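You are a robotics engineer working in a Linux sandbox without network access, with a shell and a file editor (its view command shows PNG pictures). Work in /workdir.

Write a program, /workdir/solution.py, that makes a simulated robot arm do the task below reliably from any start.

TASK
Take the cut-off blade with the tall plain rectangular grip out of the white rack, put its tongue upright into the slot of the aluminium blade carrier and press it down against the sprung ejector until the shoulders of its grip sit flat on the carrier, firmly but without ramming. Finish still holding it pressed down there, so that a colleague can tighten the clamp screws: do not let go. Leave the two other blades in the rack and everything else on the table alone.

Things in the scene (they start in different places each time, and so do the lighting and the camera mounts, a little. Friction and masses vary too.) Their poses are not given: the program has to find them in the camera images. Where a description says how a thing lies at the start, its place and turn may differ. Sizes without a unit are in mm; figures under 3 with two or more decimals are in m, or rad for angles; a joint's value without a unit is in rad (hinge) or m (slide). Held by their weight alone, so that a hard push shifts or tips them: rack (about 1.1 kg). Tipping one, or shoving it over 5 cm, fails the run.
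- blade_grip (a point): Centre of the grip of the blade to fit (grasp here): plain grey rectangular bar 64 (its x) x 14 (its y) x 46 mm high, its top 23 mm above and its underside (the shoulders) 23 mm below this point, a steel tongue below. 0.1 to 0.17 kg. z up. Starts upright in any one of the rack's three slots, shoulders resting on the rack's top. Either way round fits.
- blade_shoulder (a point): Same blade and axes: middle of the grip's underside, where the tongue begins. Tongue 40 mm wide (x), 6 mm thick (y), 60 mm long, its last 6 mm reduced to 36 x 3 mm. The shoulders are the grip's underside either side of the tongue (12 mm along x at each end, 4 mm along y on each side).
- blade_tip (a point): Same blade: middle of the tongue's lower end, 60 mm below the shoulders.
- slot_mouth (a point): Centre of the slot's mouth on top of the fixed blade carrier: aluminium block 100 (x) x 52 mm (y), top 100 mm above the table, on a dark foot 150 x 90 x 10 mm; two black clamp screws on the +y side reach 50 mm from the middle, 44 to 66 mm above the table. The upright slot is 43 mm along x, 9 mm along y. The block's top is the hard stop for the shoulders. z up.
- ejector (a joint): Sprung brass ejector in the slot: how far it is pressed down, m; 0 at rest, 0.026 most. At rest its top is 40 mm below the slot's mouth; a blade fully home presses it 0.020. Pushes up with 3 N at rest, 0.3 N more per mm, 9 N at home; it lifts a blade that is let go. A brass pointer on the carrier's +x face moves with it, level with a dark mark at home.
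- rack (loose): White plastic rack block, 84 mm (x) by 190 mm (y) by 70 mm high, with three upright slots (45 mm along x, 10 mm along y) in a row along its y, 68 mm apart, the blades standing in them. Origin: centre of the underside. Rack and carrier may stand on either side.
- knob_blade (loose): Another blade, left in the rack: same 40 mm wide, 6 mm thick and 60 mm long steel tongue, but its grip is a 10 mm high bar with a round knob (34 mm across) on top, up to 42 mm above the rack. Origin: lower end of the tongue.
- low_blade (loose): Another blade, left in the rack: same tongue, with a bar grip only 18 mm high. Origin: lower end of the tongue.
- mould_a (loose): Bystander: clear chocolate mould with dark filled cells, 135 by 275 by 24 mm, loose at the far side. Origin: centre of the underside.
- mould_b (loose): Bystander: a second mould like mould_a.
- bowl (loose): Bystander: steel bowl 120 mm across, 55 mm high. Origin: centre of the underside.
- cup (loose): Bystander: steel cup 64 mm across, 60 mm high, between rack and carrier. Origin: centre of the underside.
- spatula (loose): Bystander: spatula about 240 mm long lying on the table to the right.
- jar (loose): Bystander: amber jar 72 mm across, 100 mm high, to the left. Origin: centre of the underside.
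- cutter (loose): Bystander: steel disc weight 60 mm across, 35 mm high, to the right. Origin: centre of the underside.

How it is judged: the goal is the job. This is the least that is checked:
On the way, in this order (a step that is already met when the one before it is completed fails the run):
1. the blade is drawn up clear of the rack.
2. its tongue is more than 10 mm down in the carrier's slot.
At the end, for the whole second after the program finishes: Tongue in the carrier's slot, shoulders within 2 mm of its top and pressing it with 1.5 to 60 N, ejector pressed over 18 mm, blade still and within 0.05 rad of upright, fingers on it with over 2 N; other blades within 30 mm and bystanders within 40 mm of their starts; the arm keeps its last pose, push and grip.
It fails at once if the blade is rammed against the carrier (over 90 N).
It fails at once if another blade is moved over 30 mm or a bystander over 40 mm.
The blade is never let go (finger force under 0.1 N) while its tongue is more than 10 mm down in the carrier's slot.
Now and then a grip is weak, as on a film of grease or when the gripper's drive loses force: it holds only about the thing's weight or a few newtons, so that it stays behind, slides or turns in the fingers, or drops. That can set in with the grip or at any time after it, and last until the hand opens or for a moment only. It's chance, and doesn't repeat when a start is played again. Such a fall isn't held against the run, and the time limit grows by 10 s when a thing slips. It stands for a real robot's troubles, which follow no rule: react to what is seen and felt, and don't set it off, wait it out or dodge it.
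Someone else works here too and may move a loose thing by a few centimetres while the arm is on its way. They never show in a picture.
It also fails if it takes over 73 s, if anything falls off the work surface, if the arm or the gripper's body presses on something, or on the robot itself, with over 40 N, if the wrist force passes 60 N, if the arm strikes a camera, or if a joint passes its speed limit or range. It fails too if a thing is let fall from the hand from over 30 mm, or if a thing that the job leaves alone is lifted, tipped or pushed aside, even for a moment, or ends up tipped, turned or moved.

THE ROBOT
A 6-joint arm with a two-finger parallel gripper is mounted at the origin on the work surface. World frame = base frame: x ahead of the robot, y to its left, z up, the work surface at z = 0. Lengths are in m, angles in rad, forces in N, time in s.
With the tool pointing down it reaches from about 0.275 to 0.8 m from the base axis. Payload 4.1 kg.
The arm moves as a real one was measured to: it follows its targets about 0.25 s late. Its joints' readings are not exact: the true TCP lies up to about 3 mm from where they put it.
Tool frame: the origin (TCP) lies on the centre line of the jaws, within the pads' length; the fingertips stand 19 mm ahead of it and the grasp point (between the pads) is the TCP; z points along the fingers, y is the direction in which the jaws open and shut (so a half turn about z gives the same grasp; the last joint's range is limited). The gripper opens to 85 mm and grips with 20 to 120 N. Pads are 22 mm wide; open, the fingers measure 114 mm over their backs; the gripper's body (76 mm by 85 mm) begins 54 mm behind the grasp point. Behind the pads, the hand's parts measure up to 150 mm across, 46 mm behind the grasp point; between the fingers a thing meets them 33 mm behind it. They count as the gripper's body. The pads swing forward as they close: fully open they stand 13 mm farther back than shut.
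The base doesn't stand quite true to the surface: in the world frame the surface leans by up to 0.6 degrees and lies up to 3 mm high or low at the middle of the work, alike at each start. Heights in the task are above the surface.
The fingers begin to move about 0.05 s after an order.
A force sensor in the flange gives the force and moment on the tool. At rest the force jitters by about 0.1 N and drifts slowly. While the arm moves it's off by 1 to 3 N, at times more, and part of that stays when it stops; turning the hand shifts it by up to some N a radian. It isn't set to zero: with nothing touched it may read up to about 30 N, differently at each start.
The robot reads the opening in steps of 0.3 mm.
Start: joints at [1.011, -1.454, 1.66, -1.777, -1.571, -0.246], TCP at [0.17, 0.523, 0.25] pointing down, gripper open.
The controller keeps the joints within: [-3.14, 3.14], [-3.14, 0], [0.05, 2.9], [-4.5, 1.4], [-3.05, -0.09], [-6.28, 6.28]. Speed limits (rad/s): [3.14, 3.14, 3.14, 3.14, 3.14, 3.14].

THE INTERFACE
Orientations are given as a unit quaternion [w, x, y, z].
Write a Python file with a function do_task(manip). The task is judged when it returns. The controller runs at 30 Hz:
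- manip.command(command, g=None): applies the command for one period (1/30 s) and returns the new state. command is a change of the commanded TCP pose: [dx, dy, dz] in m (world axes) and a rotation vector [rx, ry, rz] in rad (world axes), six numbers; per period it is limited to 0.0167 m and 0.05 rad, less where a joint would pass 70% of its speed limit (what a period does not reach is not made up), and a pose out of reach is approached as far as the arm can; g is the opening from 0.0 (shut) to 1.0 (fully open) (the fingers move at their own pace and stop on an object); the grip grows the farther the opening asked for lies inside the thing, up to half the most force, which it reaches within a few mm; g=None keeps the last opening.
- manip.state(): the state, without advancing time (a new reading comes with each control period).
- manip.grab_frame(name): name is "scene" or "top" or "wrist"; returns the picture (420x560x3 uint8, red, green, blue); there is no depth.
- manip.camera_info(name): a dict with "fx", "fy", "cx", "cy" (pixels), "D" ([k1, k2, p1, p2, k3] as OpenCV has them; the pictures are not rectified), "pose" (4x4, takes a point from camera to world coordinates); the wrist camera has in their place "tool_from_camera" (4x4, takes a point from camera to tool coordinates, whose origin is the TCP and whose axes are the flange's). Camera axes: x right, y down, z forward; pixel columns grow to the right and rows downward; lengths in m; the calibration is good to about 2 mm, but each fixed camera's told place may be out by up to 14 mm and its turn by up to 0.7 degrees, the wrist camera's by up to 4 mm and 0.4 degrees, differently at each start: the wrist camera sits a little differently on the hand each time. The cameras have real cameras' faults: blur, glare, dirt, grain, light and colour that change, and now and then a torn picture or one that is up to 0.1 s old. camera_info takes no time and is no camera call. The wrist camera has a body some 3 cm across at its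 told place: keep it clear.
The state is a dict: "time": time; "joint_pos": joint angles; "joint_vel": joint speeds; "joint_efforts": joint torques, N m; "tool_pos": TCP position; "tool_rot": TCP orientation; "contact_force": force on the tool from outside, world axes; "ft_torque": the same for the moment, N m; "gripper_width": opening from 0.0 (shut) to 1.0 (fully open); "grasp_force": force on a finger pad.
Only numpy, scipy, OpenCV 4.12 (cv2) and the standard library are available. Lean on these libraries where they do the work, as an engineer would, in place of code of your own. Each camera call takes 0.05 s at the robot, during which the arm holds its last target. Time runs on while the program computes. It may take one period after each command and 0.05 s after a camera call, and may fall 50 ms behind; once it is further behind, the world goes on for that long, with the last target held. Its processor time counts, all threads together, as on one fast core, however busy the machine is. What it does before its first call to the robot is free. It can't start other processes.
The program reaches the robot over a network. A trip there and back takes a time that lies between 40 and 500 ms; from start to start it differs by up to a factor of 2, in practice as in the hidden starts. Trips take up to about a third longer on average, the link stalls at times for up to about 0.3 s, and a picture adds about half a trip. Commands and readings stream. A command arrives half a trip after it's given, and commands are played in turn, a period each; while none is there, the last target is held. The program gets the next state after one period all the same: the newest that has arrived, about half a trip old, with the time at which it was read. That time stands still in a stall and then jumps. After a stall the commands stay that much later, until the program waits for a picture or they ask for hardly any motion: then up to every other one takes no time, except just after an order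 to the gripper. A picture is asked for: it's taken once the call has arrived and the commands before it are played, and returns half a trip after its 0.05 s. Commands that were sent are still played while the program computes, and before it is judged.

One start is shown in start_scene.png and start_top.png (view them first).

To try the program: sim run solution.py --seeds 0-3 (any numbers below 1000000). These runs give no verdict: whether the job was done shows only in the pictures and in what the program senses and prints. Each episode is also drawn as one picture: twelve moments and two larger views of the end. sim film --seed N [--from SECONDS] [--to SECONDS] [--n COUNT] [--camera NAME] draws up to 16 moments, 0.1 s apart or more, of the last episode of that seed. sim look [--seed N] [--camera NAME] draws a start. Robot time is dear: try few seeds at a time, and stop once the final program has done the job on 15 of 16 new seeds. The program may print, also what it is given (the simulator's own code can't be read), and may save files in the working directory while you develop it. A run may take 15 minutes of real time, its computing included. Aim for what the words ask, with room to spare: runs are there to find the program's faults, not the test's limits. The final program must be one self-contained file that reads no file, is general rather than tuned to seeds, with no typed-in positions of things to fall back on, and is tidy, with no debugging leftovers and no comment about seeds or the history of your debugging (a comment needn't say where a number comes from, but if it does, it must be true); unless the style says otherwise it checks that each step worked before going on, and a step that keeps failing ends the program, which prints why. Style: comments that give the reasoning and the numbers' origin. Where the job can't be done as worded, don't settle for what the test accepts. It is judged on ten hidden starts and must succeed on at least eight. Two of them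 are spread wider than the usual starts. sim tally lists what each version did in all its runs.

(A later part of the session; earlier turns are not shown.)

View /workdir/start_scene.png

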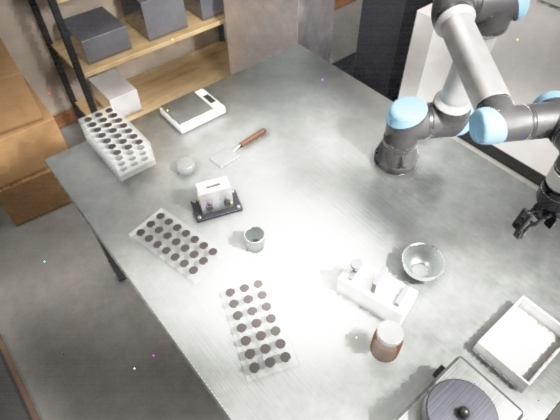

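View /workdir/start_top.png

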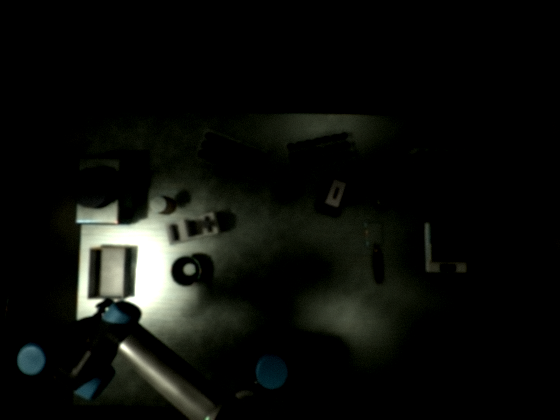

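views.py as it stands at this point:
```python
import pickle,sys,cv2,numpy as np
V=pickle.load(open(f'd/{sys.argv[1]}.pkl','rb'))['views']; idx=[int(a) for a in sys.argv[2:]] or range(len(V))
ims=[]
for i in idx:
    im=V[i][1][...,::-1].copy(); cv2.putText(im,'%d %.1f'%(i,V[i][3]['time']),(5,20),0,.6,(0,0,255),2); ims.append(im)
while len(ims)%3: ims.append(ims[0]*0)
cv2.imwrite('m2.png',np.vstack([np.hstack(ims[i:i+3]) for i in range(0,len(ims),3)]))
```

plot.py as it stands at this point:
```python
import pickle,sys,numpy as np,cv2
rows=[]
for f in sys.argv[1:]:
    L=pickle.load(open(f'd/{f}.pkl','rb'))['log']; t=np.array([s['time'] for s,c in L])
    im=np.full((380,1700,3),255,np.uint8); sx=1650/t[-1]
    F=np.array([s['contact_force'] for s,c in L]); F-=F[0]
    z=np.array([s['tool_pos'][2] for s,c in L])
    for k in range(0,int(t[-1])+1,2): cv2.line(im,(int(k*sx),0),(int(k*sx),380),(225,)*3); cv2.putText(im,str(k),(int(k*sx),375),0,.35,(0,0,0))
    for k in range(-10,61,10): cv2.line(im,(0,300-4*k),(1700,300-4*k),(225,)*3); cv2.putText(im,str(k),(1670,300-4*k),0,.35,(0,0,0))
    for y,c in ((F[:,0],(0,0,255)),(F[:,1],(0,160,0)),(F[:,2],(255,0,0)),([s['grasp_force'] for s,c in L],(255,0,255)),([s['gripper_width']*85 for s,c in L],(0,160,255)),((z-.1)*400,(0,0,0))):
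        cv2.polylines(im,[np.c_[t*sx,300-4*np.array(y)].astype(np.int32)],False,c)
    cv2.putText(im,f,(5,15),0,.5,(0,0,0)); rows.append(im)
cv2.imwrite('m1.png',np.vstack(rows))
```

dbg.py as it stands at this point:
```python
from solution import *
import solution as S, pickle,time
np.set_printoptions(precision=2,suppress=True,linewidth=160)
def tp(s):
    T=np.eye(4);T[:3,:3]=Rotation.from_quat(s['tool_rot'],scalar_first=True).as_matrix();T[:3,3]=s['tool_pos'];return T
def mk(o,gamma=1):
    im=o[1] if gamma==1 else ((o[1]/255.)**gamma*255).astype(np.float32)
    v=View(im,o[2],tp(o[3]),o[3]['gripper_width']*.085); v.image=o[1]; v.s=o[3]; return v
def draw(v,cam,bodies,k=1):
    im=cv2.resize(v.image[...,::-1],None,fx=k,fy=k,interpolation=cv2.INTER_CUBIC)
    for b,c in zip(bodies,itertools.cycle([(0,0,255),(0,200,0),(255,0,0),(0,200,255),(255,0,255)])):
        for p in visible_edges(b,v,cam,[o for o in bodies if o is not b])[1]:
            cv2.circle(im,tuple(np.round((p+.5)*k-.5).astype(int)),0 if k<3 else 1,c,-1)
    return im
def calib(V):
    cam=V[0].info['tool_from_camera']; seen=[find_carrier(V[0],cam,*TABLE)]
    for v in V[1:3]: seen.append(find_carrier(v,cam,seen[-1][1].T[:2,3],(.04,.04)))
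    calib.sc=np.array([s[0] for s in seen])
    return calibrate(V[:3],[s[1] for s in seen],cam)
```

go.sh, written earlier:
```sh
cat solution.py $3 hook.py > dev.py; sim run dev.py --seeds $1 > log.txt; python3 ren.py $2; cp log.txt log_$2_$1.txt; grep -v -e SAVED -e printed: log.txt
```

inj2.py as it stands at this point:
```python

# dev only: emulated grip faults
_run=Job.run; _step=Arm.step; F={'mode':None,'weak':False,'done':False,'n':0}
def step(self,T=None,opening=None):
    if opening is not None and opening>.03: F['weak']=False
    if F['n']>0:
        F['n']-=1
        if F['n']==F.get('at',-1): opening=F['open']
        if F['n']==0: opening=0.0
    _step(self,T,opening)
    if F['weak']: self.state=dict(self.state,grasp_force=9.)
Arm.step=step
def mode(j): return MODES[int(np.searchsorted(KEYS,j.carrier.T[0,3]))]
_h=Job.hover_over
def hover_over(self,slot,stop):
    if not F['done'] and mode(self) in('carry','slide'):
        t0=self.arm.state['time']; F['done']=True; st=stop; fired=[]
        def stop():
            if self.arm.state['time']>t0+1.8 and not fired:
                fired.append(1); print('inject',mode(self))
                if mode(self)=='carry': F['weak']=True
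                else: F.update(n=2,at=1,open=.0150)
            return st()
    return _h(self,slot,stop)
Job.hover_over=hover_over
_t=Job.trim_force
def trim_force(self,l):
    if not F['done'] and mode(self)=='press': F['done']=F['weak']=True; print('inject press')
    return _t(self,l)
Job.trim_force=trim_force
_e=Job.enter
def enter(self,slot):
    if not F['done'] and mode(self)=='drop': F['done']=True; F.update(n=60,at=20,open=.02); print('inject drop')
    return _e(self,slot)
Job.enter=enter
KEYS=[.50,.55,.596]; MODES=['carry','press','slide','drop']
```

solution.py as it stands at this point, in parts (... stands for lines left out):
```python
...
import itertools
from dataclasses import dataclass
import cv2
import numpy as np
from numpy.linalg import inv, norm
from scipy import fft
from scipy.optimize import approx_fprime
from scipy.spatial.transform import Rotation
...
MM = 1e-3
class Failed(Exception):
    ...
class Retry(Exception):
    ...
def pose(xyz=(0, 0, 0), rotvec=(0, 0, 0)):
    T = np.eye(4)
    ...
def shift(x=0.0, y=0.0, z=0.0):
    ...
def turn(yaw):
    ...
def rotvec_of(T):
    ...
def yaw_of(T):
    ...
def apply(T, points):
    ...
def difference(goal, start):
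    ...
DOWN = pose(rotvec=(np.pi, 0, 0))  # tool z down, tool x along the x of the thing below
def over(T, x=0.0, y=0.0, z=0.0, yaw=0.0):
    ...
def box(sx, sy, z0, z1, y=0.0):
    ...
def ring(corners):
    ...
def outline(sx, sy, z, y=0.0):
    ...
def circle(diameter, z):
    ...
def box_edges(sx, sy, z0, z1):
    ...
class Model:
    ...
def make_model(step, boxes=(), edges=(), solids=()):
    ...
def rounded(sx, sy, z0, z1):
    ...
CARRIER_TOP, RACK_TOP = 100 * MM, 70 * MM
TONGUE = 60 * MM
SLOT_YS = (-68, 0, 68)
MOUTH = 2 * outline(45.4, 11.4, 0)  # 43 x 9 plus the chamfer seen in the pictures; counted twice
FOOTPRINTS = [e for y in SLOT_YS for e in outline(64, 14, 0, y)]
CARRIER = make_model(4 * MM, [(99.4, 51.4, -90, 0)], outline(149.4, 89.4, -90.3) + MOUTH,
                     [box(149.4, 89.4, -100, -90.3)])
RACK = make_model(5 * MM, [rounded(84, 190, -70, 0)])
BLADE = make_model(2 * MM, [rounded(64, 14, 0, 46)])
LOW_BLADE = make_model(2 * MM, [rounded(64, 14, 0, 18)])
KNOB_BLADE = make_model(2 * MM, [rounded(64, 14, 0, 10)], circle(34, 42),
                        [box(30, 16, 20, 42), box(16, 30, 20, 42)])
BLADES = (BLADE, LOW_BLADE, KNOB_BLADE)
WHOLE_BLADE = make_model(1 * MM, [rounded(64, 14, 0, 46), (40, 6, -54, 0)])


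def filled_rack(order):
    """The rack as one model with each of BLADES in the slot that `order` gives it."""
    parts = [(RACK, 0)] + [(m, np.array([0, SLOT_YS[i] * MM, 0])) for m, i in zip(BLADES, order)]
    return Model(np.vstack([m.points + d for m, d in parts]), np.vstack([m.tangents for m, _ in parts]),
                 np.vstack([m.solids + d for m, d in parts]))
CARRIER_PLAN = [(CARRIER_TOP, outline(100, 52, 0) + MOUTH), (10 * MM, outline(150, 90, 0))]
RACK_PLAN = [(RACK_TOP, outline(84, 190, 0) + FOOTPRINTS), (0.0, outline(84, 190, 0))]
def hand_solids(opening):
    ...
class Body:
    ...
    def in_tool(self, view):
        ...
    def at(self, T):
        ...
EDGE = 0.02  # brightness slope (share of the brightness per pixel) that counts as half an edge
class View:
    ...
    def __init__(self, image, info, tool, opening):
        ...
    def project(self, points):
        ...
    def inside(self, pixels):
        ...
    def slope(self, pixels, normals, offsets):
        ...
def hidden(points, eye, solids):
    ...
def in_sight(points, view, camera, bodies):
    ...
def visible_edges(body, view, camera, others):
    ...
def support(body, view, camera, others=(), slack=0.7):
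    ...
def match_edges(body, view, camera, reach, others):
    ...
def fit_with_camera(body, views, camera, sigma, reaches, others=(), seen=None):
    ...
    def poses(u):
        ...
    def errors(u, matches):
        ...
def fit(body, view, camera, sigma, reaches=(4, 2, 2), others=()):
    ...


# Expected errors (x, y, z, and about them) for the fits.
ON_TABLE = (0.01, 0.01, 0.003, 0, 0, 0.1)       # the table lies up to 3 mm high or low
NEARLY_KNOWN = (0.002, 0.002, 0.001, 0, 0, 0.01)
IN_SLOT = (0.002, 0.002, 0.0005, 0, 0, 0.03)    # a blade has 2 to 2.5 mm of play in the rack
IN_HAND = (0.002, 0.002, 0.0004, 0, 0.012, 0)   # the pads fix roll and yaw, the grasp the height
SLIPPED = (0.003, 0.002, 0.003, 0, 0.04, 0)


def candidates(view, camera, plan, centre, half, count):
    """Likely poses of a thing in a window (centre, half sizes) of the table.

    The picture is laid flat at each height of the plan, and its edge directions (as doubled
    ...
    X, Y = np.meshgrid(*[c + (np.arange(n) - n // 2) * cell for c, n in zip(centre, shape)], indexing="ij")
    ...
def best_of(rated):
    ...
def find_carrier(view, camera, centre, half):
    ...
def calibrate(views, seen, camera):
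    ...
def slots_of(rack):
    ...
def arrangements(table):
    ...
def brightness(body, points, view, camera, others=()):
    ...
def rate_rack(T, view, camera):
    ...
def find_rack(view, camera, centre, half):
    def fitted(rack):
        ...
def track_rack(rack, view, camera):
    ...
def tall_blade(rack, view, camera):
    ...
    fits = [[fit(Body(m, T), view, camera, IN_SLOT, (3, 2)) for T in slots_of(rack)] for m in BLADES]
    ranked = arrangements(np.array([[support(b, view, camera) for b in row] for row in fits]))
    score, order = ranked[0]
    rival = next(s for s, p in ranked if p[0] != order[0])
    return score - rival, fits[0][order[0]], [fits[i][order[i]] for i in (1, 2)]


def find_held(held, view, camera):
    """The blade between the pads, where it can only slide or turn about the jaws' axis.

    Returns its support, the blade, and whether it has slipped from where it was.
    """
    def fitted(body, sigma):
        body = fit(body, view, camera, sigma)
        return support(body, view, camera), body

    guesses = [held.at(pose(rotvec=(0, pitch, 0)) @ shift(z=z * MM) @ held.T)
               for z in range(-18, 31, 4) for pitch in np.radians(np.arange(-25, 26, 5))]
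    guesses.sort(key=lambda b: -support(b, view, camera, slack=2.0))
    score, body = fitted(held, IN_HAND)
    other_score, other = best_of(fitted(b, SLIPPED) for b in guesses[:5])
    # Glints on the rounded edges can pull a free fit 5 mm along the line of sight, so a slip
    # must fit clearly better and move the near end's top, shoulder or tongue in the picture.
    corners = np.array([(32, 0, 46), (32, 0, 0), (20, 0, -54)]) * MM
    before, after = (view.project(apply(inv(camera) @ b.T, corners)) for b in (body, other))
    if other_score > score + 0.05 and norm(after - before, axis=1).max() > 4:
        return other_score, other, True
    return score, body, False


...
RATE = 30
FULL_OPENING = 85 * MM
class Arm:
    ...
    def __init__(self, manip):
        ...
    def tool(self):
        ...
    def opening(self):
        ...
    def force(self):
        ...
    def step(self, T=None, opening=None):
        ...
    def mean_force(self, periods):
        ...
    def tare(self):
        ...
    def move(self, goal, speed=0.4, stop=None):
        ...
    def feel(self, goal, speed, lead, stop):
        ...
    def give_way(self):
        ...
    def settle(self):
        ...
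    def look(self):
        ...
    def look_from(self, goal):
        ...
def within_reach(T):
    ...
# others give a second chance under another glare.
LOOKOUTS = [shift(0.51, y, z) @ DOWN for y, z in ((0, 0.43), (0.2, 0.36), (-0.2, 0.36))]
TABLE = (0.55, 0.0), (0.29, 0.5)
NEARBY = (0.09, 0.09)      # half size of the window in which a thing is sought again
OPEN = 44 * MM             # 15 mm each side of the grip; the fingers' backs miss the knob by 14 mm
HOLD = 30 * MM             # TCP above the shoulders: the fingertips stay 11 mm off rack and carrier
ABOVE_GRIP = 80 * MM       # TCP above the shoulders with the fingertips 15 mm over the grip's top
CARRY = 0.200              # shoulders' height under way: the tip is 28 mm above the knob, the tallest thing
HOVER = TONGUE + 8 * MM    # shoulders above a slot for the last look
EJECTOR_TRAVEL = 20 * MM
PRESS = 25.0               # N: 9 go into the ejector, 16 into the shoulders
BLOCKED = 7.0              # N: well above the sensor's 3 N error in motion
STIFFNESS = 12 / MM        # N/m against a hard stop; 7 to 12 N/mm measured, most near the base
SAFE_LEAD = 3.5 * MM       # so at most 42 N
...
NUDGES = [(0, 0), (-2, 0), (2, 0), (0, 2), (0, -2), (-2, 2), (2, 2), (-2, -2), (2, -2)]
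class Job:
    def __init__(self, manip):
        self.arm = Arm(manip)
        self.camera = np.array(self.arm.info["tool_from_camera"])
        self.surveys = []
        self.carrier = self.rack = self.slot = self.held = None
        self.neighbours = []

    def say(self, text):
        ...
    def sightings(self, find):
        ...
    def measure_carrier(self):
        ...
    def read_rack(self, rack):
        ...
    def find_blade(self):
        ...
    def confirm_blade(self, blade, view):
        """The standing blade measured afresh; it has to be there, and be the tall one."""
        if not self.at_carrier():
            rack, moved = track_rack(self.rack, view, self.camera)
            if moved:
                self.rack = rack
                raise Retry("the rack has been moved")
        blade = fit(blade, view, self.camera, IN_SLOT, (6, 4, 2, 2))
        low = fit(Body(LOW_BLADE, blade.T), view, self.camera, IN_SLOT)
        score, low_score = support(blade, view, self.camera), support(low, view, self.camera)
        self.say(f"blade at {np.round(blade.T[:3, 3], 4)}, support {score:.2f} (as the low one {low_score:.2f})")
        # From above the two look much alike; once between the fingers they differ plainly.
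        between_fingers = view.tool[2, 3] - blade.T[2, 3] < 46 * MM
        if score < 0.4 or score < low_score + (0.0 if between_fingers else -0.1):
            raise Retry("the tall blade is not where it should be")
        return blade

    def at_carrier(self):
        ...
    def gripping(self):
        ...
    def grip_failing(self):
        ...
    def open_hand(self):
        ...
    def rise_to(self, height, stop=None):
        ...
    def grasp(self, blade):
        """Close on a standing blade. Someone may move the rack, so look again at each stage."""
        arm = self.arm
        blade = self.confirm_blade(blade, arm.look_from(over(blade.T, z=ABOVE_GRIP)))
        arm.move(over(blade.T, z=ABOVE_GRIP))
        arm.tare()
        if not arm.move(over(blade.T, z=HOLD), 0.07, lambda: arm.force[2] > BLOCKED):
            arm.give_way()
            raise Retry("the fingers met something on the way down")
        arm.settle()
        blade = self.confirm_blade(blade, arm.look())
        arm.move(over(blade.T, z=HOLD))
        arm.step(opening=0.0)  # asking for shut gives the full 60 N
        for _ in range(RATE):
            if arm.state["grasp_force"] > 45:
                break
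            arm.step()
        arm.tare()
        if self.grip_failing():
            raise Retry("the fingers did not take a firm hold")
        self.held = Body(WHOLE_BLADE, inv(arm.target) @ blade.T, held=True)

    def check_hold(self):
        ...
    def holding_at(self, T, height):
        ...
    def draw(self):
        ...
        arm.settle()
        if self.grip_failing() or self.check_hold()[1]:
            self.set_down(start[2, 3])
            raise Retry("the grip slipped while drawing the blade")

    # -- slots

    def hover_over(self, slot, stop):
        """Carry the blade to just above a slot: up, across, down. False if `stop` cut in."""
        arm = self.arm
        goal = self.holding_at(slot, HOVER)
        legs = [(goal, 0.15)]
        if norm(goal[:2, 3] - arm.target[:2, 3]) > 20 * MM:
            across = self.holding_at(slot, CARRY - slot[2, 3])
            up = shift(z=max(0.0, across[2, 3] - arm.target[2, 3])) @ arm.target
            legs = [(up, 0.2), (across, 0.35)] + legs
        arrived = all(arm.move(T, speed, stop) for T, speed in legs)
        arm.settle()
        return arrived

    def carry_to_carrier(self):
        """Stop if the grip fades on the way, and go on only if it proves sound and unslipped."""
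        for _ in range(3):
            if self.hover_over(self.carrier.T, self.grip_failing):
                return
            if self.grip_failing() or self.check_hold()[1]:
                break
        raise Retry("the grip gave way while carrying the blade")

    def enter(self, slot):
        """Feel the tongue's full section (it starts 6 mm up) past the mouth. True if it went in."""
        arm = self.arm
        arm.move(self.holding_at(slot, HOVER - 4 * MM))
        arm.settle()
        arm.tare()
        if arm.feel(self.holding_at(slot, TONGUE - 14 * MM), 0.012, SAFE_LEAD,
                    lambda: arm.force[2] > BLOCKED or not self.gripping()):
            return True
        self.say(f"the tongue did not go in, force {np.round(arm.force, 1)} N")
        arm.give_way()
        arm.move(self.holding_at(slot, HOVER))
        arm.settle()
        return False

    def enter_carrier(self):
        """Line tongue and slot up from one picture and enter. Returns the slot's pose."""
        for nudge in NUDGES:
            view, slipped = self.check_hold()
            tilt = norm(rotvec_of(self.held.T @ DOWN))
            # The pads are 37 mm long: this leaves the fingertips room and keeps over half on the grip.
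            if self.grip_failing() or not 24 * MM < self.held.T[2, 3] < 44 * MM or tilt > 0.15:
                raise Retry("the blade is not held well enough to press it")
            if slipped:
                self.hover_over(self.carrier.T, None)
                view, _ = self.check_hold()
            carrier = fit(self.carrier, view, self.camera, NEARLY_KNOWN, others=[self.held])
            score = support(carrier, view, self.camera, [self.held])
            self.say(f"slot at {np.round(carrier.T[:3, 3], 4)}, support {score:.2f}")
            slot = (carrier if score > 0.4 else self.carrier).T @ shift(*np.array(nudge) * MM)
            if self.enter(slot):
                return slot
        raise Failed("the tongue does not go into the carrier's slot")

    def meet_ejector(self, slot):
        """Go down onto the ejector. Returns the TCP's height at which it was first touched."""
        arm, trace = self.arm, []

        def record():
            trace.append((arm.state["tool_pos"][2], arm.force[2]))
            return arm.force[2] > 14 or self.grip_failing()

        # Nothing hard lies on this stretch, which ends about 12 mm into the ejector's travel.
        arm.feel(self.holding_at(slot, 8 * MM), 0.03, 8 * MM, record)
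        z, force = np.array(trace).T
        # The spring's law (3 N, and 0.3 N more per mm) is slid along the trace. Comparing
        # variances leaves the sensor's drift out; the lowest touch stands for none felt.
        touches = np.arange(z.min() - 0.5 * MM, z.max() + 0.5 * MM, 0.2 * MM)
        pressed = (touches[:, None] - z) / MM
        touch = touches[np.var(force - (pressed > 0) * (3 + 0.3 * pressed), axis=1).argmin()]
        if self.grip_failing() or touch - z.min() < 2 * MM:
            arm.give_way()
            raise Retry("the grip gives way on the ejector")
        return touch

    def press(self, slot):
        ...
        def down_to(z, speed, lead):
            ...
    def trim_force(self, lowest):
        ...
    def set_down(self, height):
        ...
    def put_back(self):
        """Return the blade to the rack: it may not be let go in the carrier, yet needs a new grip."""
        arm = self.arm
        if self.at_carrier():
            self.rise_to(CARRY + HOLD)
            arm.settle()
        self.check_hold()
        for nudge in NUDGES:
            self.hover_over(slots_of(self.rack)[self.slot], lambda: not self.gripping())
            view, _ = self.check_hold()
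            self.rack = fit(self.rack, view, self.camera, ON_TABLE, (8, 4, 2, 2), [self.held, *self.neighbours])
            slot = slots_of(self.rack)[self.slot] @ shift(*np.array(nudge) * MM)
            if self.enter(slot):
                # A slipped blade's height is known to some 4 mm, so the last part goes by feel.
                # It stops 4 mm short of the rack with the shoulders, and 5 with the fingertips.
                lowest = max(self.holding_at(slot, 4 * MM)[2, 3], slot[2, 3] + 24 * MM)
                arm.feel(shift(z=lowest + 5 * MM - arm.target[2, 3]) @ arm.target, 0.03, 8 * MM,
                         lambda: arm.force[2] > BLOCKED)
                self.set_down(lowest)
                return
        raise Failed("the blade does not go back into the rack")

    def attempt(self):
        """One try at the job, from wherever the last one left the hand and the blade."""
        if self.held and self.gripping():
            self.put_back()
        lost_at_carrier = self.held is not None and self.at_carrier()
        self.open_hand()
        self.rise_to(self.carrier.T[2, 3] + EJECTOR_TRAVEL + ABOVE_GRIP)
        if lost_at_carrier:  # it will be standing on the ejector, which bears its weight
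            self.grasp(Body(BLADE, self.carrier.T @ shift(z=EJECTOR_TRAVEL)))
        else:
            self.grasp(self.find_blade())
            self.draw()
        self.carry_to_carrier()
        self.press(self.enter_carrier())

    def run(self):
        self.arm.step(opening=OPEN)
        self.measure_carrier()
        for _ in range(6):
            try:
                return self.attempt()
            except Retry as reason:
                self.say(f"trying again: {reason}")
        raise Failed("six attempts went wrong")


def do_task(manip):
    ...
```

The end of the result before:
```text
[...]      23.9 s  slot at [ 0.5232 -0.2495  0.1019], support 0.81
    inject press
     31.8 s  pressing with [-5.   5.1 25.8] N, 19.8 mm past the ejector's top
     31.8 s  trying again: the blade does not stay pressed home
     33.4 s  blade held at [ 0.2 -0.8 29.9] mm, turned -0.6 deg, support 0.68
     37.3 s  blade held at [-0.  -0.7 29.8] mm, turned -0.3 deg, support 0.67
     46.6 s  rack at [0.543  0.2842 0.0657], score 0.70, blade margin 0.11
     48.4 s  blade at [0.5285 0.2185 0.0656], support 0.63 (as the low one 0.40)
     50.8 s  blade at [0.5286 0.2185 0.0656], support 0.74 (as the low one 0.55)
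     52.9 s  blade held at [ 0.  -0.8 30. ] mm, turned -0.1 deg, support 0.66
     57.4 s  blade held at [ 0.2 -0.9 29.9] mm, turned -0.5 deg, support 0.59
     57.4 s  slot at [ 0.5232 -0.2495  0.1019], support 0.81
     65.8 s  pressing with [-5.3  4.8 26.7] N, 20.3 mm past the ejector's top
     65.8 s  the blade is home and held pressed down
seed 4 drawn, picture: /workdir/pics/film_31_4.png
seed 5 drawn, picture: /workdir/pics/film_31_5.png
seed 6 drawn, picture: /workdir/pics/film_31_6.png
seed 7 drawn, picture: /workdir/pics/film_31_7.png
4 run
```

```bash
cd /workdir; python3 views.py j6 6 7 8; cp m2.png m3.png; python3 views.py j5 7 8 9; python3 -c "
import cv2,numpy as np
cv2.imwrite('m2.png',np.vstack([cv2.imread('m3.png'),cv2.imread('m2.png')]))"; python3 plot.py j6; sim film --seed 6 --from 20.5 --to 25.7 --n 12 --camera scene
```

View /workdir/m2.png

View /workdir/pics/film_31_6.png

```text
picture: /workdir/pics/part_1_6.png
```

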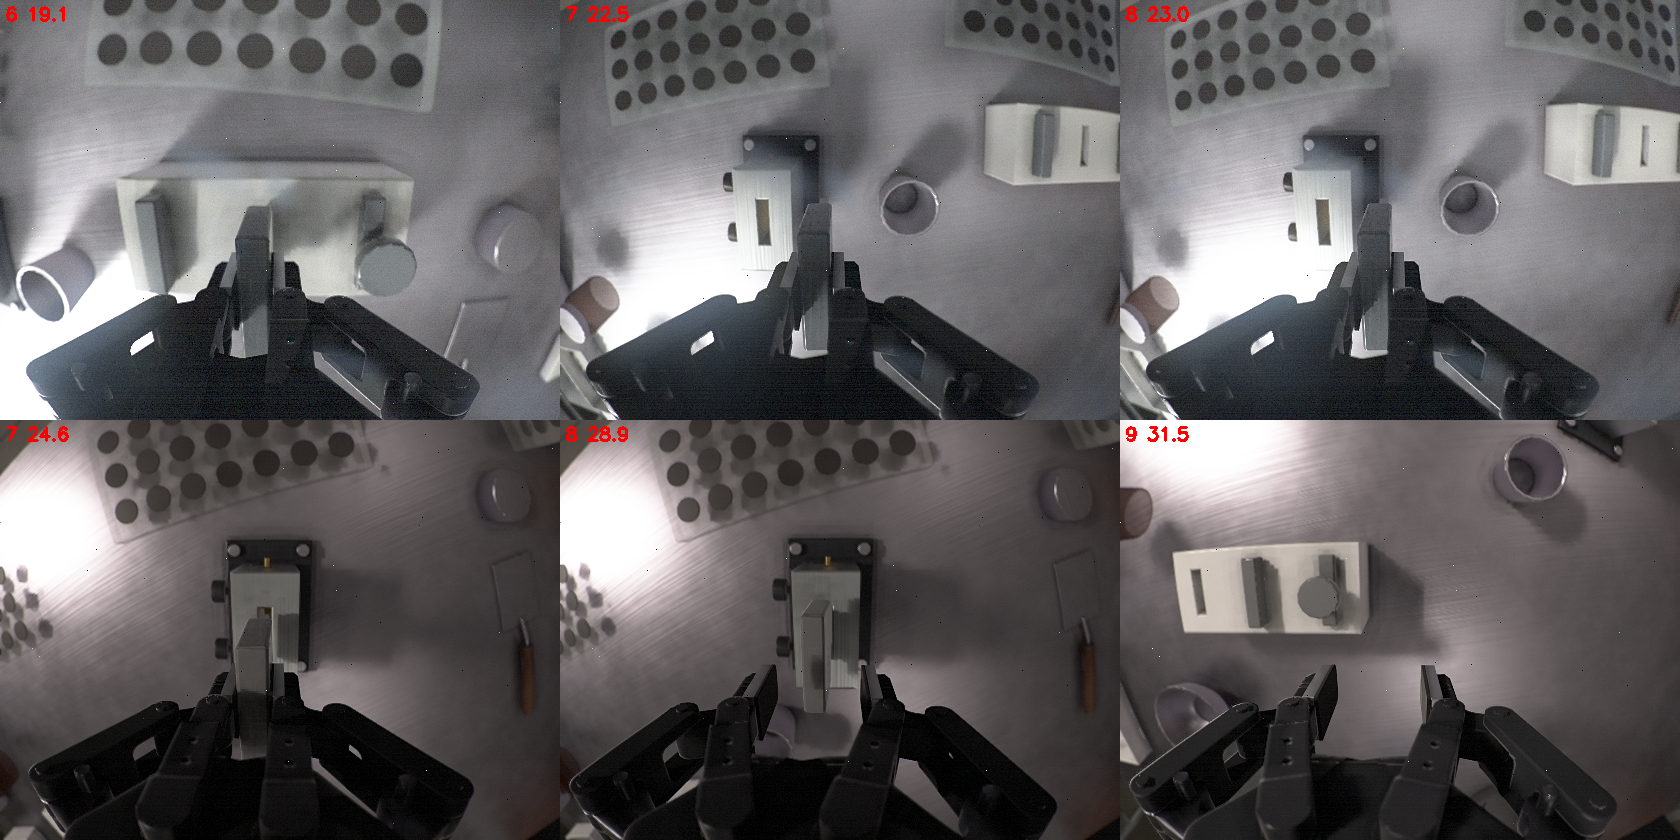

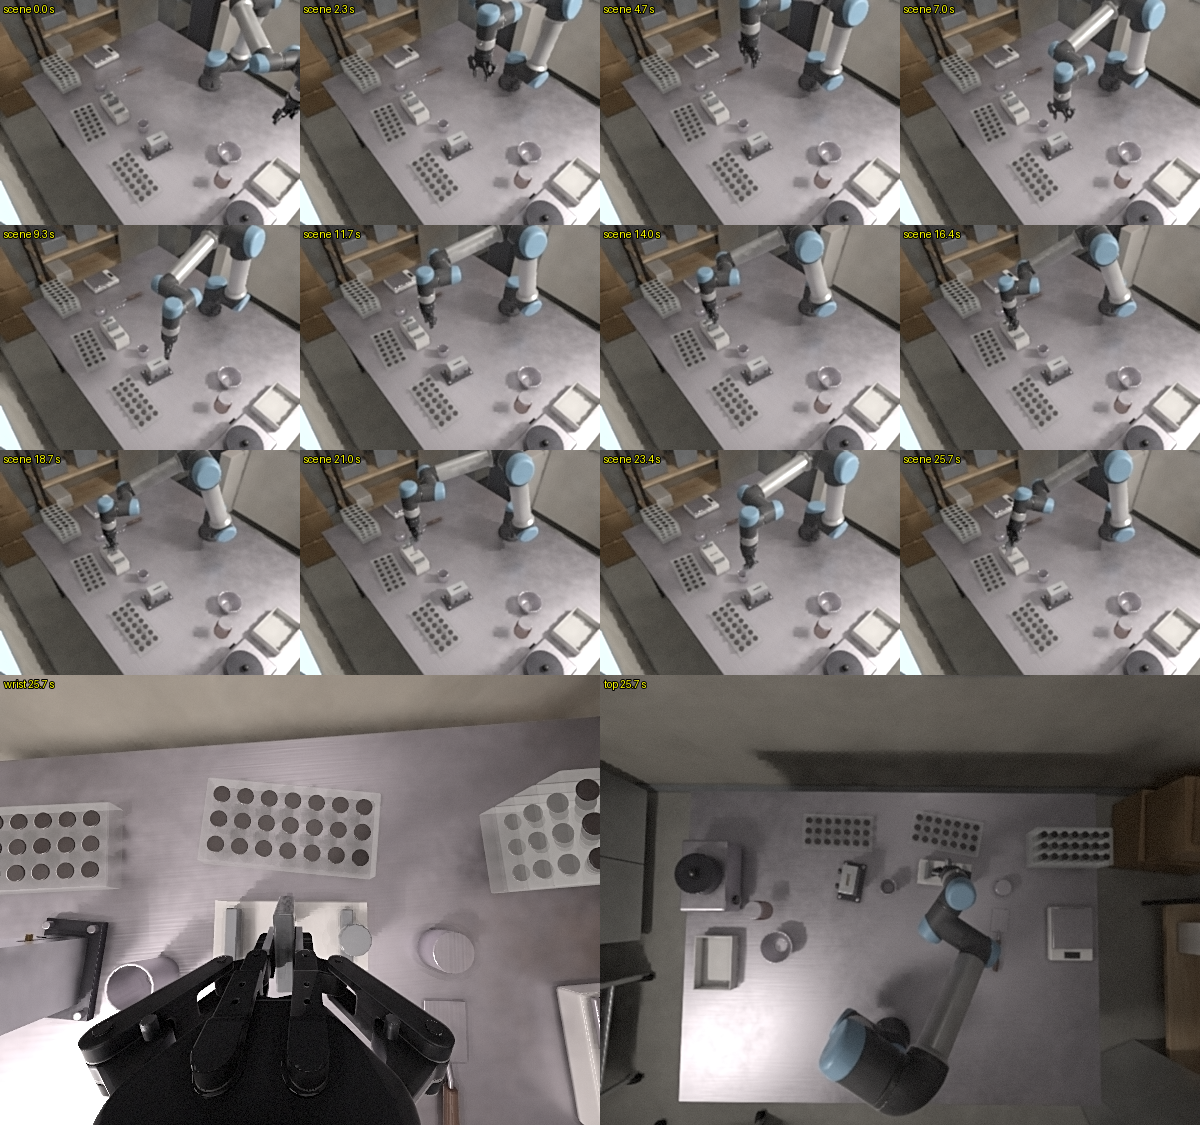

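```bash
cd /workdir; python3 - <<'E'
s=open('solution.py').read()
def rep(a,b):
    global s
    assert s.count(a)==1,a
    s=s.replace(a,b)
def between(a,b,new):
    global s
    i=s.index(a); j=s.index(b,i) if b else len(s); s=s[:i]+new+s[j:]
rep("SLIPPED = (0.003, 0.002, 0.003, 0, 0.04, 0)","SLIPPED = (0.0007, 0.001, 0.003, 0, 0.012, 0)   # it slides along the tongue, hardly sideways")
between("    guesses = [held.at(","    guesses.sort",'''    # Its weight hangs below the pads and a slot allows 4 degrees, so it cannot have turned far.
    guesses = [held.at(pose(rotvec=(0, pitch, 0)) @ shift(z=z * MM - held.T[2, 3]) @ held.T)
               for z in np.arange(12, 62, 2.5) for pitch in np.radians((-6, -3, 0, 3, 6))]
''')
rep("def find_held(",'''def find_leaning(blade, view, camera):
    """A blade that stands on the ejector: the slot's play lets it lean 4 degrees any way."""
    leans = itertools.product(np.radians((-4, -2, 0, 2, 4)), repeat=2)
    guesses = [blade.at(blade.T @ shift(z=-50 * MM) @ pose(rotvec=(a, b, 0)) @ shift(z=50 * MM)) for a, b in leans]
    fits = [fit(b, view, camera, (0.001, 0.001, 0.0005, 0.01, 0.01, 0.03), (3, 2)) for b in guesses]
    return max(fits, key=lambda b: support(b, view, camera))


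def find_held(''')
open('solution.py','w').write(s)
E
cat > t12.py <<'E'
from dbg import *
import glob
V=[mk(o) for o in pickle.load(open('d/j5.pkl','rb'))['views']]; c,cam=calib(V)
b=find_leaning(Body(BLADE,c.T@shift(z=.02)),V[8],cam); d=inv(c.T)@b.T; print(d[:3,3]*1e3,np.degrees(rotvec_of(d)),support(b,V[8],cam))
ims=[draw(V[8],cam,[b],4)[560:1360,880:1200]]
V=[mk(o) for o in pickle.load(open('d/j6.pkl','rb'))['views']]; c,cam=calib(V)
sc,h,sl=find_held(Body(WHOLE_BLADE,shift(-.0011,0,.03)@DOWN,True),V[7],cam); print(sc,h.T[:3,3]*1e3,np.degrees(rotvec_of(h.T@DOWN)),sl)
ims.append(draw(V[7],cam,[h],4)[680:1480,880:1200]); cv2.imwrite('m1.png',np.hstack(ims))
for f in sorted(glob.glob('d/[ci]*.pkl')):
    V=[mk(o) for o in pickle.load(open(f,'rb'))['views']]
    if V[1].s['time']-V[0].s['time']<1 or V[2].s['time']-V[1].s['time']<1: continue
    c,cam=calib(V)
    for v in [v for v in V if v.s['gripper_width']<.2 and v.tool[2,3]>.19][:1]:
        out=[]
        for dz,p in((0,0),(4,0),(8,0),(17,0),(-12,0),(6,3)):
            sc,h,sl=find_held(Body(WHOLE_BLADE,pose(rotvec=(0,np.radians(p),0))@shift(z=.03-dz*MM)@DOWN,True),v,cam)
            out.append('%s z%.0f tip%+.1f'%('S' if sl else '-',h.T[2,3]*1e3,apply(h.T,np.array([0,0,-.054]))[0]*1e3))
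        print(f,' | '.join(out))
E
python3 t12.py
```

View /workdir/m1.png

```text
[ 0.64  2.35 19.85] [-2.42  1.78 -0.85] 0.7516002275598543
0.5403327024814985 [ 0.24 -0.38 30.05] [-0.   -0.06  0.  ] False
d/c0.pkl - z30 tip+0.4 | - z26 tip+1.3 | S z32 tip+0.1 | S z32 tip+0.1 | - z42 tip-3.0 | S z33 tip-0.9
d/c1.pkl - z30 tip+1.2 | - z26 tip+2.0 | S z31 tip+0.8 | S z31 tip+0.8 | S z31 tip+0.8 | S z31 tip+0.7
d/c10.pkl - z30 tip+0.4 | S z32 tip-4.5 | - z22 tip-1.5 | S z32 tip-4.5 | S z32 tip-4.5 | S z33 tip-0.2
d/c11.pkl - z30 tip+0.4 | - z26 tip+1.2 | S z30 tip-4.4 | S z30 tip-4.4 | S z30 tip-4.4 | S z34 tip-1.5
d/c2.pkl - z30 tip+0.8 | - z26 tip+1.7 | S z30 tip+0.7 | S z30 tip+0.7 | S z30 tip+0.7 | - z24 tip+6.0
d/c3.pkl - z30 tip+0.7 | - z26 tip+1.4 | S z28 tip+0.7 | S z28 tip+0.7 | S z28 tip+0.7 | - z24 tip+5.7
d/c4.pkl - z30 tip+0.2 | - z26 tip+0.9 | S z29 tip+0.4 | S z29 tip+0.4 | S z29 tip+0.4 | S z29 tip+0.3
d/c5.pkl - z30 tip+0.8 | - z26 tip+1.5 | S z33 tip-0.4 | S z33 tip-0.4 | - z42 tip-2.1 | S z32 tip-5.1
d/c6.pkl - z30 tip+0.2 | S z33 tip-4.1 | S z33 tip-4.1 | S z33 tip-4.1 | S z33 tip-4.1 | S z33 tip-0.5
d/c7.pkl - z30 tip+0.3 | - z26 tip+1.1 | - z22 tip+2.5 | S z28 tip+0.5 | S z28 tip+0.5 | S z29 tip+0.3
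d/c8.pkl - z30 tip+0.5 | - z26 tip+1.5 | S z31 tip+0.2 | S z31 tip+0.2 | S z31 tip+0.2 | S z31 tip+0.1
d/c9.pkl - z30 tip+0.5 | - z26 tip+1.4 | - z22 tip+2.5 | S z28 tip-8.4 | S z28 tip-8.4 | S z29 tip+0.4
d/i11.pkl - z30 tip+0.0 | - z26 tip+1.1 | S z30 tip+0.3 | S z30 tip+0.3 | S z30 tip+0.3 | S z30 tip+0.3
d/i12.pkl S z26 tip+4.5 | - z26 tip+2.2 | - z22 tip+0.8 | S z26 tip+4.5 | S z26 tip+4.5 | - z24 tip+5.5
d/i13.pkl - z30 tip+0.5 | - z26 tip+1.4 | S z30 tip+0.5 | S z30 tip+0.5 | S z30 tip+0.5 | S z29 tip+0.5
```

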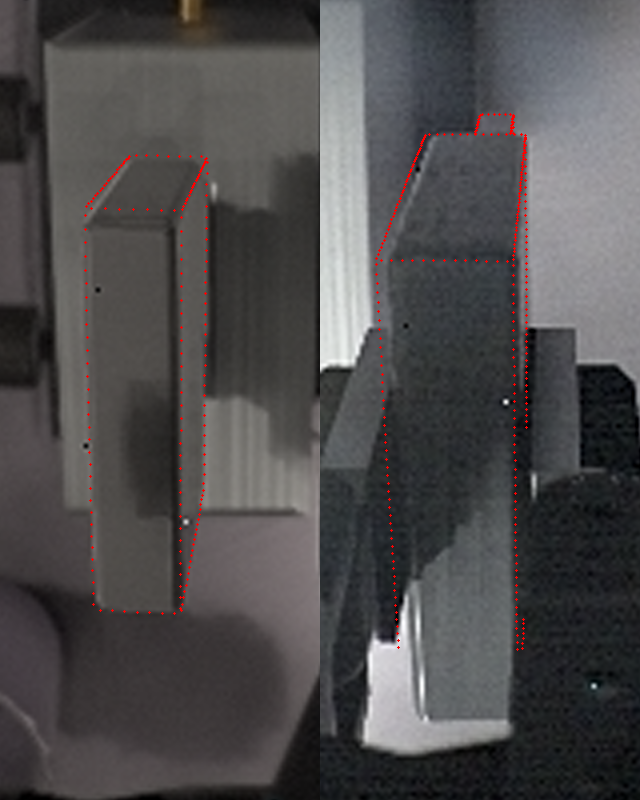

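```bash
cd /workdir; cat > t13.py <<'E'
from dbg import *
import glob,os
if not os.path.exists('held.pkl'):
    D=[]
    for f in sorted(glob.glob('d/[cij]*.pkl')):
        O=pickle.load(open(f,'rb'))['views']; V=[mk(o) for o in O]
        if V[1].s['time']-V[0].s['time']<1 or V[2].s['time']-V[1].s['time']<1: continue
        c,cam=calib(V)
        for o,v in [(o,v) for o,v in zip(O,V) if v.s['gripper_width']<.2 and v.s['gripper_width']>.1 and v.tool[2,3]>.19][:1]: D.append((f,o,cam))
    pickle.dump(D,open('held.pkl','wb'))
D=pickle.load(open('held.pkl','rb'))
def cross(x,sy,z): return (np.array([x,-sy/2,z])*MM,np.array([x,sy/2,z])*MM)
import sys
k=int(sys.argv[1])
M=make_model(1*MM,[rounded(64,14,0,46),(40,6,-54,0)],k*[cross(31.7,11,45.7),cross(31.7,11,.3),cross(-31.7,11,45.7),cross(20,5,-54),cross(20,5,-54)])
bad=0
for f,o,cam in D:
    v=mk(o); out=[]
    for dz,p in((0,0),(4,0),(8,0),(17,0),(-12,0),(6,3)):
        sc,h,sl=find_held(Body(M,pose(rotvec=(0,np.radians(p),0))@shift(z=.03-dz*MM)@DOWN,True),v,cam)
        tip=apply(h.T,np.array([0,0,-.054]))[0]*1e3; bad+=abs(tip-.5)>2 or abs(h.T[2,3]-.03)>.0045
        out.append('%s z%.0f tip%+.1f %.2f'%('S' if sl else '-',h.T[2,3]*1e3,tip,sc))
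    print(f,' | '.join(out))
print('bad',bad)
E
python3 t13.py 0 | tail -1; for k in 2 4 8; do python3 t13.py $k > o$k.txt & done; wait; tail -qn1 o2.txt o8.txt; cat o4.txt
```

```text
bad 39
bad 22
bad 28
d/c0.pkl - z30 tip+0.5 0.71 | - z26 tip+1.4 0.69 | S z31 tip+0.3 0.74 | S z31 tip+0.3 0.74 | S z31 tip+0.3 0.74 | - z24 tip+2.0 0.69
d/c1.pkl - z30 tip+1.3 0.71 | - z26 tip+2.2 0.68 | S z31 tip+1.1 0.70 | S z31 tip+1.1 0.70 | S z31 tip+1.1 0.70 | - z24 tip+3.4 0.52
d/c10.pkl - z30 tip+0.4 0.62 | - z26 tip+1.5 0.53 | S z34 tip-0.8 0.68 | S z34 tip-0.8 0.68 | - z42 tip-2.7 0.34 | S z35 tip-1.1 0.69
d/c11.pkl - z30 tip+0.5 0.61 | - z26 tip+1.2 0.57 | S z32 tip-1.2 0.67 | S z32 tip-1.2 0.67 | S z32 tip-1.2 0.67 | S z34 tip-1.5 0.66
d/c2.pkl - z30 tip+1.0 0.68 | - z26 tip+1.9 0.68 | S z29 tip+1.1 0.69 | S z29 tip+1.1 0.69 | S z29 tip+1.1 0.69 | S z30 tip+1.0 0.68
d/c3.pkl - z30 tip+0.7 0.71 | - z26 tip+1.4 0.74 | S z29 tip+0.9 0.71 | S z29 tip+0.9 0.71 | S z29 tip+0.9 0.71 | S z30 tip+0.7 0.71
d/c4.pkl - z30 tip+0.4 0.71 | - z26 tip+1.1 0.72 | S z29 tip+0.6 0.73 | S z29 tip+0.6 0.73 | S z29 tip+0.6 0.73 | S z29 tip+0.5 0.73
d/c5.pkl - z30 tip+1.0 0.53 | - z26 tip+1.7 0.52 | S z33 tip-0.3 0.62 | S z33 tip-0.3 0.62 | - z42 tip-2.1 0.61 | S z33 tip-2.6 0.66
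d/c6.pkl - z30 tip+0.4 0.69 | - z26 tip+1.3 0.51 | S z32 tip-0.1 0.64 | S z32 tip-0.1 0.64 | S z32 tip-0.1 0.64 | S z33 tip-0.2 0.65
d/c7.pkl - z30 tip+0.5 0.66 | - z26 tip+1.3 0.69 | S z28 tip+0.8 0.67 | S z28 tip+0.8 0.67 | S z28 tip+0.8 0.67 | S z29 tip+0.7 0.67
d/c8.pkl - z30 tip+0.6 0.79 | - z26 tip+1.5 0.76 | S z31 tip+0.3 0.79 | S z31 tip+0.3 0.79 | S z31 tip+0.3 0.79 | S z31 tip+0.5 0.79
d/c9.pkl - z30 tip+0.8 0.59 | - z26 tip+1.7 0.57 | - z22 tip+2.7 0.56 | S z31 tip+0.2 0.58 | S z31 tip+0.2 0.58 | S z32 tip+0.0 0.60
d/i11.pkl - z30 tip-0.5 0.70 | - z26 tip+1.2 0.73 | - z22 tip+2.0 0.60 | S z30 tip+0.4 0.76 | S z30 tip+0.4 0.76 | S z29 tip+0.5 0.75
d/i12.pkl - z30 tip+1.8 0.51 | S z25 tip+3.2 0.61 | S z25 tip+3.2 0.61 | S z25 tip+3.2 0.61 | S z25 tip+3.2 0.61 | - z24 tip+3.5 0.59
d/i13.pkl - z30 tip-0.0 0.70 | - z26 tip+1.6 0.70 | S z29 tip+0.8 0.72 | S z29 tip+0.8 0.72 | S z29 tip+0.8 0.72 | - z24 tip+3.2 0.48
d/j4.pkl - z30 tip+0.0 0.77 | - z26 tip+0.9 0.70 | - z22 tip+1.8 0.63 | S z30 tip+0.1 0.77 | S z30 tip+0.1 0.77 | S z29 tip+0.2 0.77
d/j5.pkl - z30 tip-0.8 0.62 | - z26 tip+1.1 0.58 | - z22 tip+1.7 0.57 | S z28 tip-2.5 0.71 | S z28 tip-2.5 0.71 | S z28 tip-2.6 0.71
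d/j6.pkl - z30 tip+0.4 0.61 | - z26 tip+1.7 0.47 | S z32 tip+0.0 0.64 | S z32 tip+0.0 0.64 | S z32 tip+0.0 0.64 | S z32 tip-0.1 0.65
d/j7.pkl - z30 tip-0.3 0.63 | - z26 tip+1.5 0.63 | - z22 tip+2.3 0.66 | S z27 tip+1.3 0.62 | S z27 tip+1.3 0.62 | S z27 tip+1.2 0.62
bad 21
```

```bash
cd /workdir; python3 - <<'E'
s=open('solution.py').read()
def rep(a,b):
    global s
    assert s.count(a)==1,a
    s=s.replace(a,b)
def between(a,b,new):
    global s
    i=s.index(a); j=s.index(b,i) if b else len(s); s=s[:i]+new+s[j:]
rep('''WHOLE_BLADE = make_model(1 * MM, [rounded(64, 14, 0, 46), (40, 6, -54, 0)])
''','''# In the hand, a slide or a turn shows almost only in the short edges across the grip's and the
# tongue's ends, so these are sampled several times over to outweigh the long ones.
END_EDGES = [(np.array([x, -y, z]) * MM, np.array([x, y, z]) * MM) for x, y, z in
             [(31.7, 5.5, 45.7), (31.7, 5.5, 0.3), (-31.7, 5.5, 45.7), (20, 2.5, -54), (20, 2.5, -54)]]
WHOLE_BLADE = make_model(1 * MM, [rounded(64, 14, 0, 46), (40, 6, -54, 0)], 4 * END_EDGES)
''')
rep("CARRY = 0.200              # shoulders' height under way: the tip is 28 mm above the knob, the tallest thing",
    "CARRY = 0.215              # shoulders under way: the tip clears the knob (112 mm) even after a 35 mm slide")
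rep('''        self.carrier = self.rack = self.slot = self.held = None
        self.neighbours = []
''','''        self.carrier = self.rack = None
        self.slot = None         # which of the rack's slots is the blade's
        self.neighbours = []     # the two other blades
        self.held = None         # the blade in the tool frame, while it is believed to be held
        self.left_in = None      # "rack" or "carrier", if an attempt has left the blade standing there
''')
rep('''        if not self.at_carrier():
            rack, moved = track_rack(self.rack, view, self.camera)
            if moved:
                self.rack = rack
                raise Retry("the rack has been moved")
''','''        if self.at_carrier():
            blade = find_leaning(Body(BLADE, self.carrier.T @ shift(z=EJECTOR_TRAVEL)), view, self.camera)
        else:
            rack, moved = track_rack(self.rack, view, self.camera)
            if moved:
                self.rack = rack
                raise Retry("the rack has been moved")
''')
rep('''        self.held = Body(WHOLE_BLADE, inv(arm.target) @ blade.T, held=True)
''','''        # Closing centres and squares the blade between the pads; only its pitch stays as it stood.
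        T = inv(arm.target) @ blade.T
        self.held = Body(WHOLE_BLADE, pose((T[0, 3], 0, T[2, 3]), (0, rotvec_of(T @ DOWN)[1], 0)) @ DOWN, True)
''')
between("    def hover_over(","    def enter(",'''    def carry_over(self, slot, stop=None):
        """Take the blade up and across to high above a slot. False if `stop` cut in."""
        arm = self.arm
        across = self.holding_at(slot, CARRY - slot[2, 3])
        arrived = self.rise_to(across[2, 3], stop) and arm.move(across, 0.35, stop)
        arm.settle()
        return arrived

    def hover_over(self, slot):
        """Come down to just above a slot and measure the blade there. Returns the picture."""
        for _ in range(2):  # after a slip the hover is out by the slip, so once more
            self.arm.move(self.holding_at(slot, HOVER), 0.15)
            self.arm.settle()
            view, slipped = self.check_hold()
            if not slipped:
                break
        return view

    def carry_to_carrier(self):
        """Stop if the grip fades on the way, and go on only if it proves sound.

        A greasy grip still reads its full force, so the blade is also looked at before it is
        brought down: one that has slid would strike the carrier.
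        """
        for _ in range(3):
            arrived = self.carry_over(self.carrier.T, self.grip_failing)
            self.check_hold()
            self.require_good_hold()
            if arrived:
                return
        raise Retry("the grip keeps fading")

    def require_good_hold(self):
        # The pads are 37 mm long: these bounds leave the fingertips room and over half on the grip.
        if self.grip_failing() or not 23 * MM < self.held.T[2, 3] < 44 * MM:
            raise Retry("the blade is not held well enough to press it")

''')
between("            view, slipped = self.check_hold()\n            tilt","            carrier = fit(self.carrier, view","""            view = self.hover_over(self.carrier.T)
            self.require_good_hold()
""")
rep('''        arm.give_way()
        arm.move(self.holding_at(slot, HOVER))
        arm.settle()
        return False''','''        arm.give_way()
        arm.move(self.holding_at(slot, HOVER))
        return False''')
between("        def record():","        z, force = np.array(trace).T",'''        def felt():
            trace.append((arm.state["tool_pos"][2], arm.force[2]))
            return np.mean([f for _, f in trace[-4:]]) > 4.5 or self.grip_failing()

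        # Nothing hard lies on this stretch: the spring gives 4.5 N after 5 of its 20 mm, and
        # the arm runs on by no more than the 8 mm lead.
        arm.feel(self.holding_at(slot, 7 * MM), 0.03, 8 * MM, felt)
        for _ in range(6):
            arm.step()
            felt()
''')
rep('''            arm.give_way()
        self.open_hand()
''','''            arm.give_way()
        self.open_hand()
        self.left_in = "rack"
''')
between("        if self.at_carrier():\n            self.rise_to(CARRY","            self.rack = fit(self.rack",'''        self.carry_over(slots_of(self.rack)[self.slot], lambda: not self.gripping())
        self.check_hold()
        for nudge in NUDGES:
            view = self.hover_over(slots_of(self.rack)[self.slot])
''')
between("    def attempt(","        self.carry_to_carrier()",'''    def attempt(self):
        """One try at the job, from wherever the last one left the hand and the blade."""
        if self.held and self.gripping():
            self.put_back()
        elif self.held and self.at_carrier():
            self.left_in = "carrier"  # the ejector bears its weight, so it stands 20 mm proud
        self.open_hand()
        if self.left_in == "carrier":
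            self.rise_to(self.carrier.T[2, 3] + EJECTOR_TRAVEL + ABOVE_GRIP)
            self.grasp(Body(BLADE, self.carrier.T @ shift(z=EJECTOR_TRAVEL)))
            self.left_in = None
        else:
            self.rise_to(RACK_TOP + ABOVE_GRIP + 5 * MM)
            known, self.left_in = self.left_in == "rack", None
            self.grasp(Body(BLADE, slots_of(self.rack)[self.slot]) if known else self.find_blade())
            self.draw()
''')
rep('''        raise Failed("six attempts went wrong")''','''        raise Failed("six attempts went wrong, for the reasons above")''')
open('solution.py','w').write(s)
s=open('inj2.py').read()
s=s.replace("hover_over","carry_over").replace("def carry_over(self,slot,stop)","def carry_over(self,slot,stop=None)").replace("n=2,at=1,open=.0150","n=3,at=2,open=.0150")
open('inj2.py','w').write(s)
E
bash go.sh 5-7 k inj2.py
```

```text
seed 5: ran (57.79 s, 4.06 s of it while the program computed)
  peaks (forces smoothed over 0.04 s; joint_speed as a share of its limit): {'wrist_N': 28.22, 'joint_speed': 0.42}
      9.8 s  carrier at [ 0.6001 -0.1606  0.1001], support [0.73 0.85]
     12.9 s  rack at [0.4219 0.2414 0.0663], score 0.91, blade margin 0.28
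     15.2 s  blade at [0.4299 0.3101 0.066 ], support 0.65 (as the low one 0.56)
     17.7 s  blade at [0.4286 0.3099 0.0659], support 0.78 (as the low one 0.55)
     20.0 s  blade has slipped to [-0.1 -0.7 31.5] mm, turned -1.6 deg, support 0.63
     23.9 s  trying again: the grip slipped while drawing the blade
     25.7 s  blade at [0.4308 0.3106 0.0661], support 0.62 (as the low one 0.44)
     28.2 s  blade at [0.4294 0.3106 0.066 ], support 0.70 (as the low one 0.54)
     30.5 s  blade held at [-0.4 -0.4 29.9] mm, turned -1.0 deg, support 0.55
     35.0 s  blade held at [-0.5 -0.5 29.7] mm, turned -1.4 deg, support 0.66
     36.7 s  blade held at [-0.9 -0.5 29.6] mm, turned -1.8 deg, support 0.62
     36.7 s  slot at [ 0.6008 -0.1602  0.1   ], support 0.88
    inject drop
     38.5 s  the tongue did not go in, force [0.1 0.1 1. ] N
     39.3 s  trying again: the blade has left the hand
     41.0 s  blade at [ 0.6002 -0.1601  0.12  ], support 0.71 (as the low one 0.47)
     43.3 s  blade at [ 0.6004 -0.159   0.1203], support 0.59 (as the low one 0.37)
     45.9 s  blade held at [ 0.3 -0.4 29.9] mm, turned -0.2 deg, support 0.73
     47.5 s  blade held at [ 0.  -0.4 29.9] mm, turned -0.5 deg, support 0.64
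     47.5 s  slot at [ 0.6009 -0.1603  0.0999], support 0.86
     56.3 s  pressing with [-7.1  3.  27.1] N, 20.3 mm past the ejector's top
     56.3 s  the blade is home and held pressed down
seed 6: ran (69.3 s, 4.37 s of it while the program computed)
  peaks (forces smoothed over 0.04 s; joint_speed as a share of its limit): {'wrist_N': 25.03, 'joint_speed': 0.48}
      8.7 s  carrier at [0.5928 0.1561 0.1002], support [0.88 0.93]
     11.5 s  rack at [ 0.6181 -0.1938  0.073 ], score 0.81, blade margin 0.18
     13.6 s  blade at [ 0.619  -0.1945  0.0727], support 0.70 (as the low one 0.57)
     16.1 s  blade at [ 0.6192 -0.1946  0.0728], support 0.58 (as the low one 0.45)
     18.6 s  trying again: the grip slipped while drawing the blade
     20.0 s  blade at [ 0.6192 -0.1941  0.073 ], support 0.59 (as the low one 0.57)
     22.4 s  blade at [ 0.6175 -0.194   0.0731], support 0.69 (as the low one 0.48)
     24.6 s  blade held at [-0.   0.1 30.1] mm, turned -0.3 deg, support 0.61
    inject slide
     27.8 s  blade has slipped to [ 0.4 -0.1 54.1] mm, turned -0.6 deg, support 0.72
     27.8 s  trying again: the blade is not held well enough to press it
     30.6 s  blade held at [ 0.2  0.1 54.1] mm, turned -1.4 deg, support 0.66
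     32.4 s  blade held at [-0.3  0.1 54.3] mm, turned -1.6 deg, support 0.71
     40.1 s  blade at [ 0.6201 -0.1943  0.0743], support 0.56 (as the low one 0.43)
     42.5 s  blade at [ 0.6183 -0.1942  0.0744], support 0.70 (as the low one 0.47)
     44.7 s  blade has slipped to [-1.4  0.1 30.7] mm, turned -3.0 deg, support 0.75
     48.5 s  trying again: the grip slipped while drawing the blade
     50.0 s  blade at [ 0.6197 -0.1941  0.0744], support 0.58 (as the low one 0.46)
     52.6 s  blade at [ 0.618  -0.1938  0.0744], support 0.66 (as the low one 0.46)
     54.8 s  blade held at [-0.1  0.3 30.2] mm, turned -0.4 deg, support 0.57
     58.5 s  blade held at [ 0.1  0.3 30.2] mm, turned -0.0 deg, support 0.60
     60.1 s  blade held at [-0.1  0.2 30.4] mm, turned -0.1 deg, support 0.61
     60.1 s  slot at [0.5926 0.1563 0.1008], support 0.87
     67.8 s  pressing with [-4.7 -0.4 24.8] N, 19.9 mm past the ejector's top
     67.8 s  the blade is home and held pressed down
seed 7: ran (67.3 s, 4.11 s of it while the program computed)
  peaks (forces smoothed over 0.04 s; joint_speed as a share of its limit): {'wrist_N': 26.56, 'joint_speed': 0.46}
      9.5 s  carrier at [ 0.523  -0.2497  0.1019], support [0.77 0.89]
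     12.8 s  rack at [0.5432 0.2842 0.0663], score 0.66, blade margin 0.17
     14.7 s  blade at [0.5281 0.2186 0.0662], support 0.65 (as the low one 0.39)
     17.1 s  blade at [0.5288 0.2185 0.0661], support 0.71 (as the low one 0.52)
     19.3 s  blade held at [-0.3 -0.8 30. ] mm, turned -0.5 deg, support 0.64
     23.5 s  blade held at [-0.  -0.9 30. ] mm, turned 0.5 deg, support 0.69
     25.0 s  blade held at [-0.1 -0.8 29.9] mm, turned 0.4 deg, support 0.67
     25.0 s  slot at [ 0.5232 -0.2494  0.102 ], support 0.81
    inject press
     32.9 s  pressing with [-6.8  4.5 25.6] N, 20.0 mm past the ejector's top
     32.9 s  trying again: the blade does not stay pressed home
     36.9 s  blade held at [-0.1 -0.8 30. ] mm, turned -0.2 deg, support 0.69
     38.8 s  blade held at [-0.2 -0.7 29.9] mm, turned -0.3 deg, support 0.68
     47.4 s  blade at [0.5277 0.2186 0.0643], support 0.65 (as the low one 0.40)
     49.7 s  blade at [0.5276 0.2188 0.0643], support 0.75 (as the low one 0.54)
     51.8 s  blade held at [ 0.5 -1.1 29.9] mm, turned 0.6 deg, support 0.60
     56.1 s  blade held at [ 0.7 -1.1 29.8] mm, turned 0.7 deg, support 0.66
     57.5 s  blade held at [ 0.6 -1.  29.8] mm, turned 0.6 deg, support 0.63
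     57.5 s  slot at [ 0.5231 -0.2495  0.102 ], support 0.79
     65.9 s  pressing with [-7.6  4.4 25.7] N, 19.9 mm past the ejector's top
     65.9 s  the blade is home and held pressed down
seed 5 drawn, picture: /workdir/pics/film_34_5.png
seed 6 drawn, picture: /workdir/pics/film_34_6.png
seed 7 drawn, picture: /workdir/pics/film_34_7.png
3 run
```

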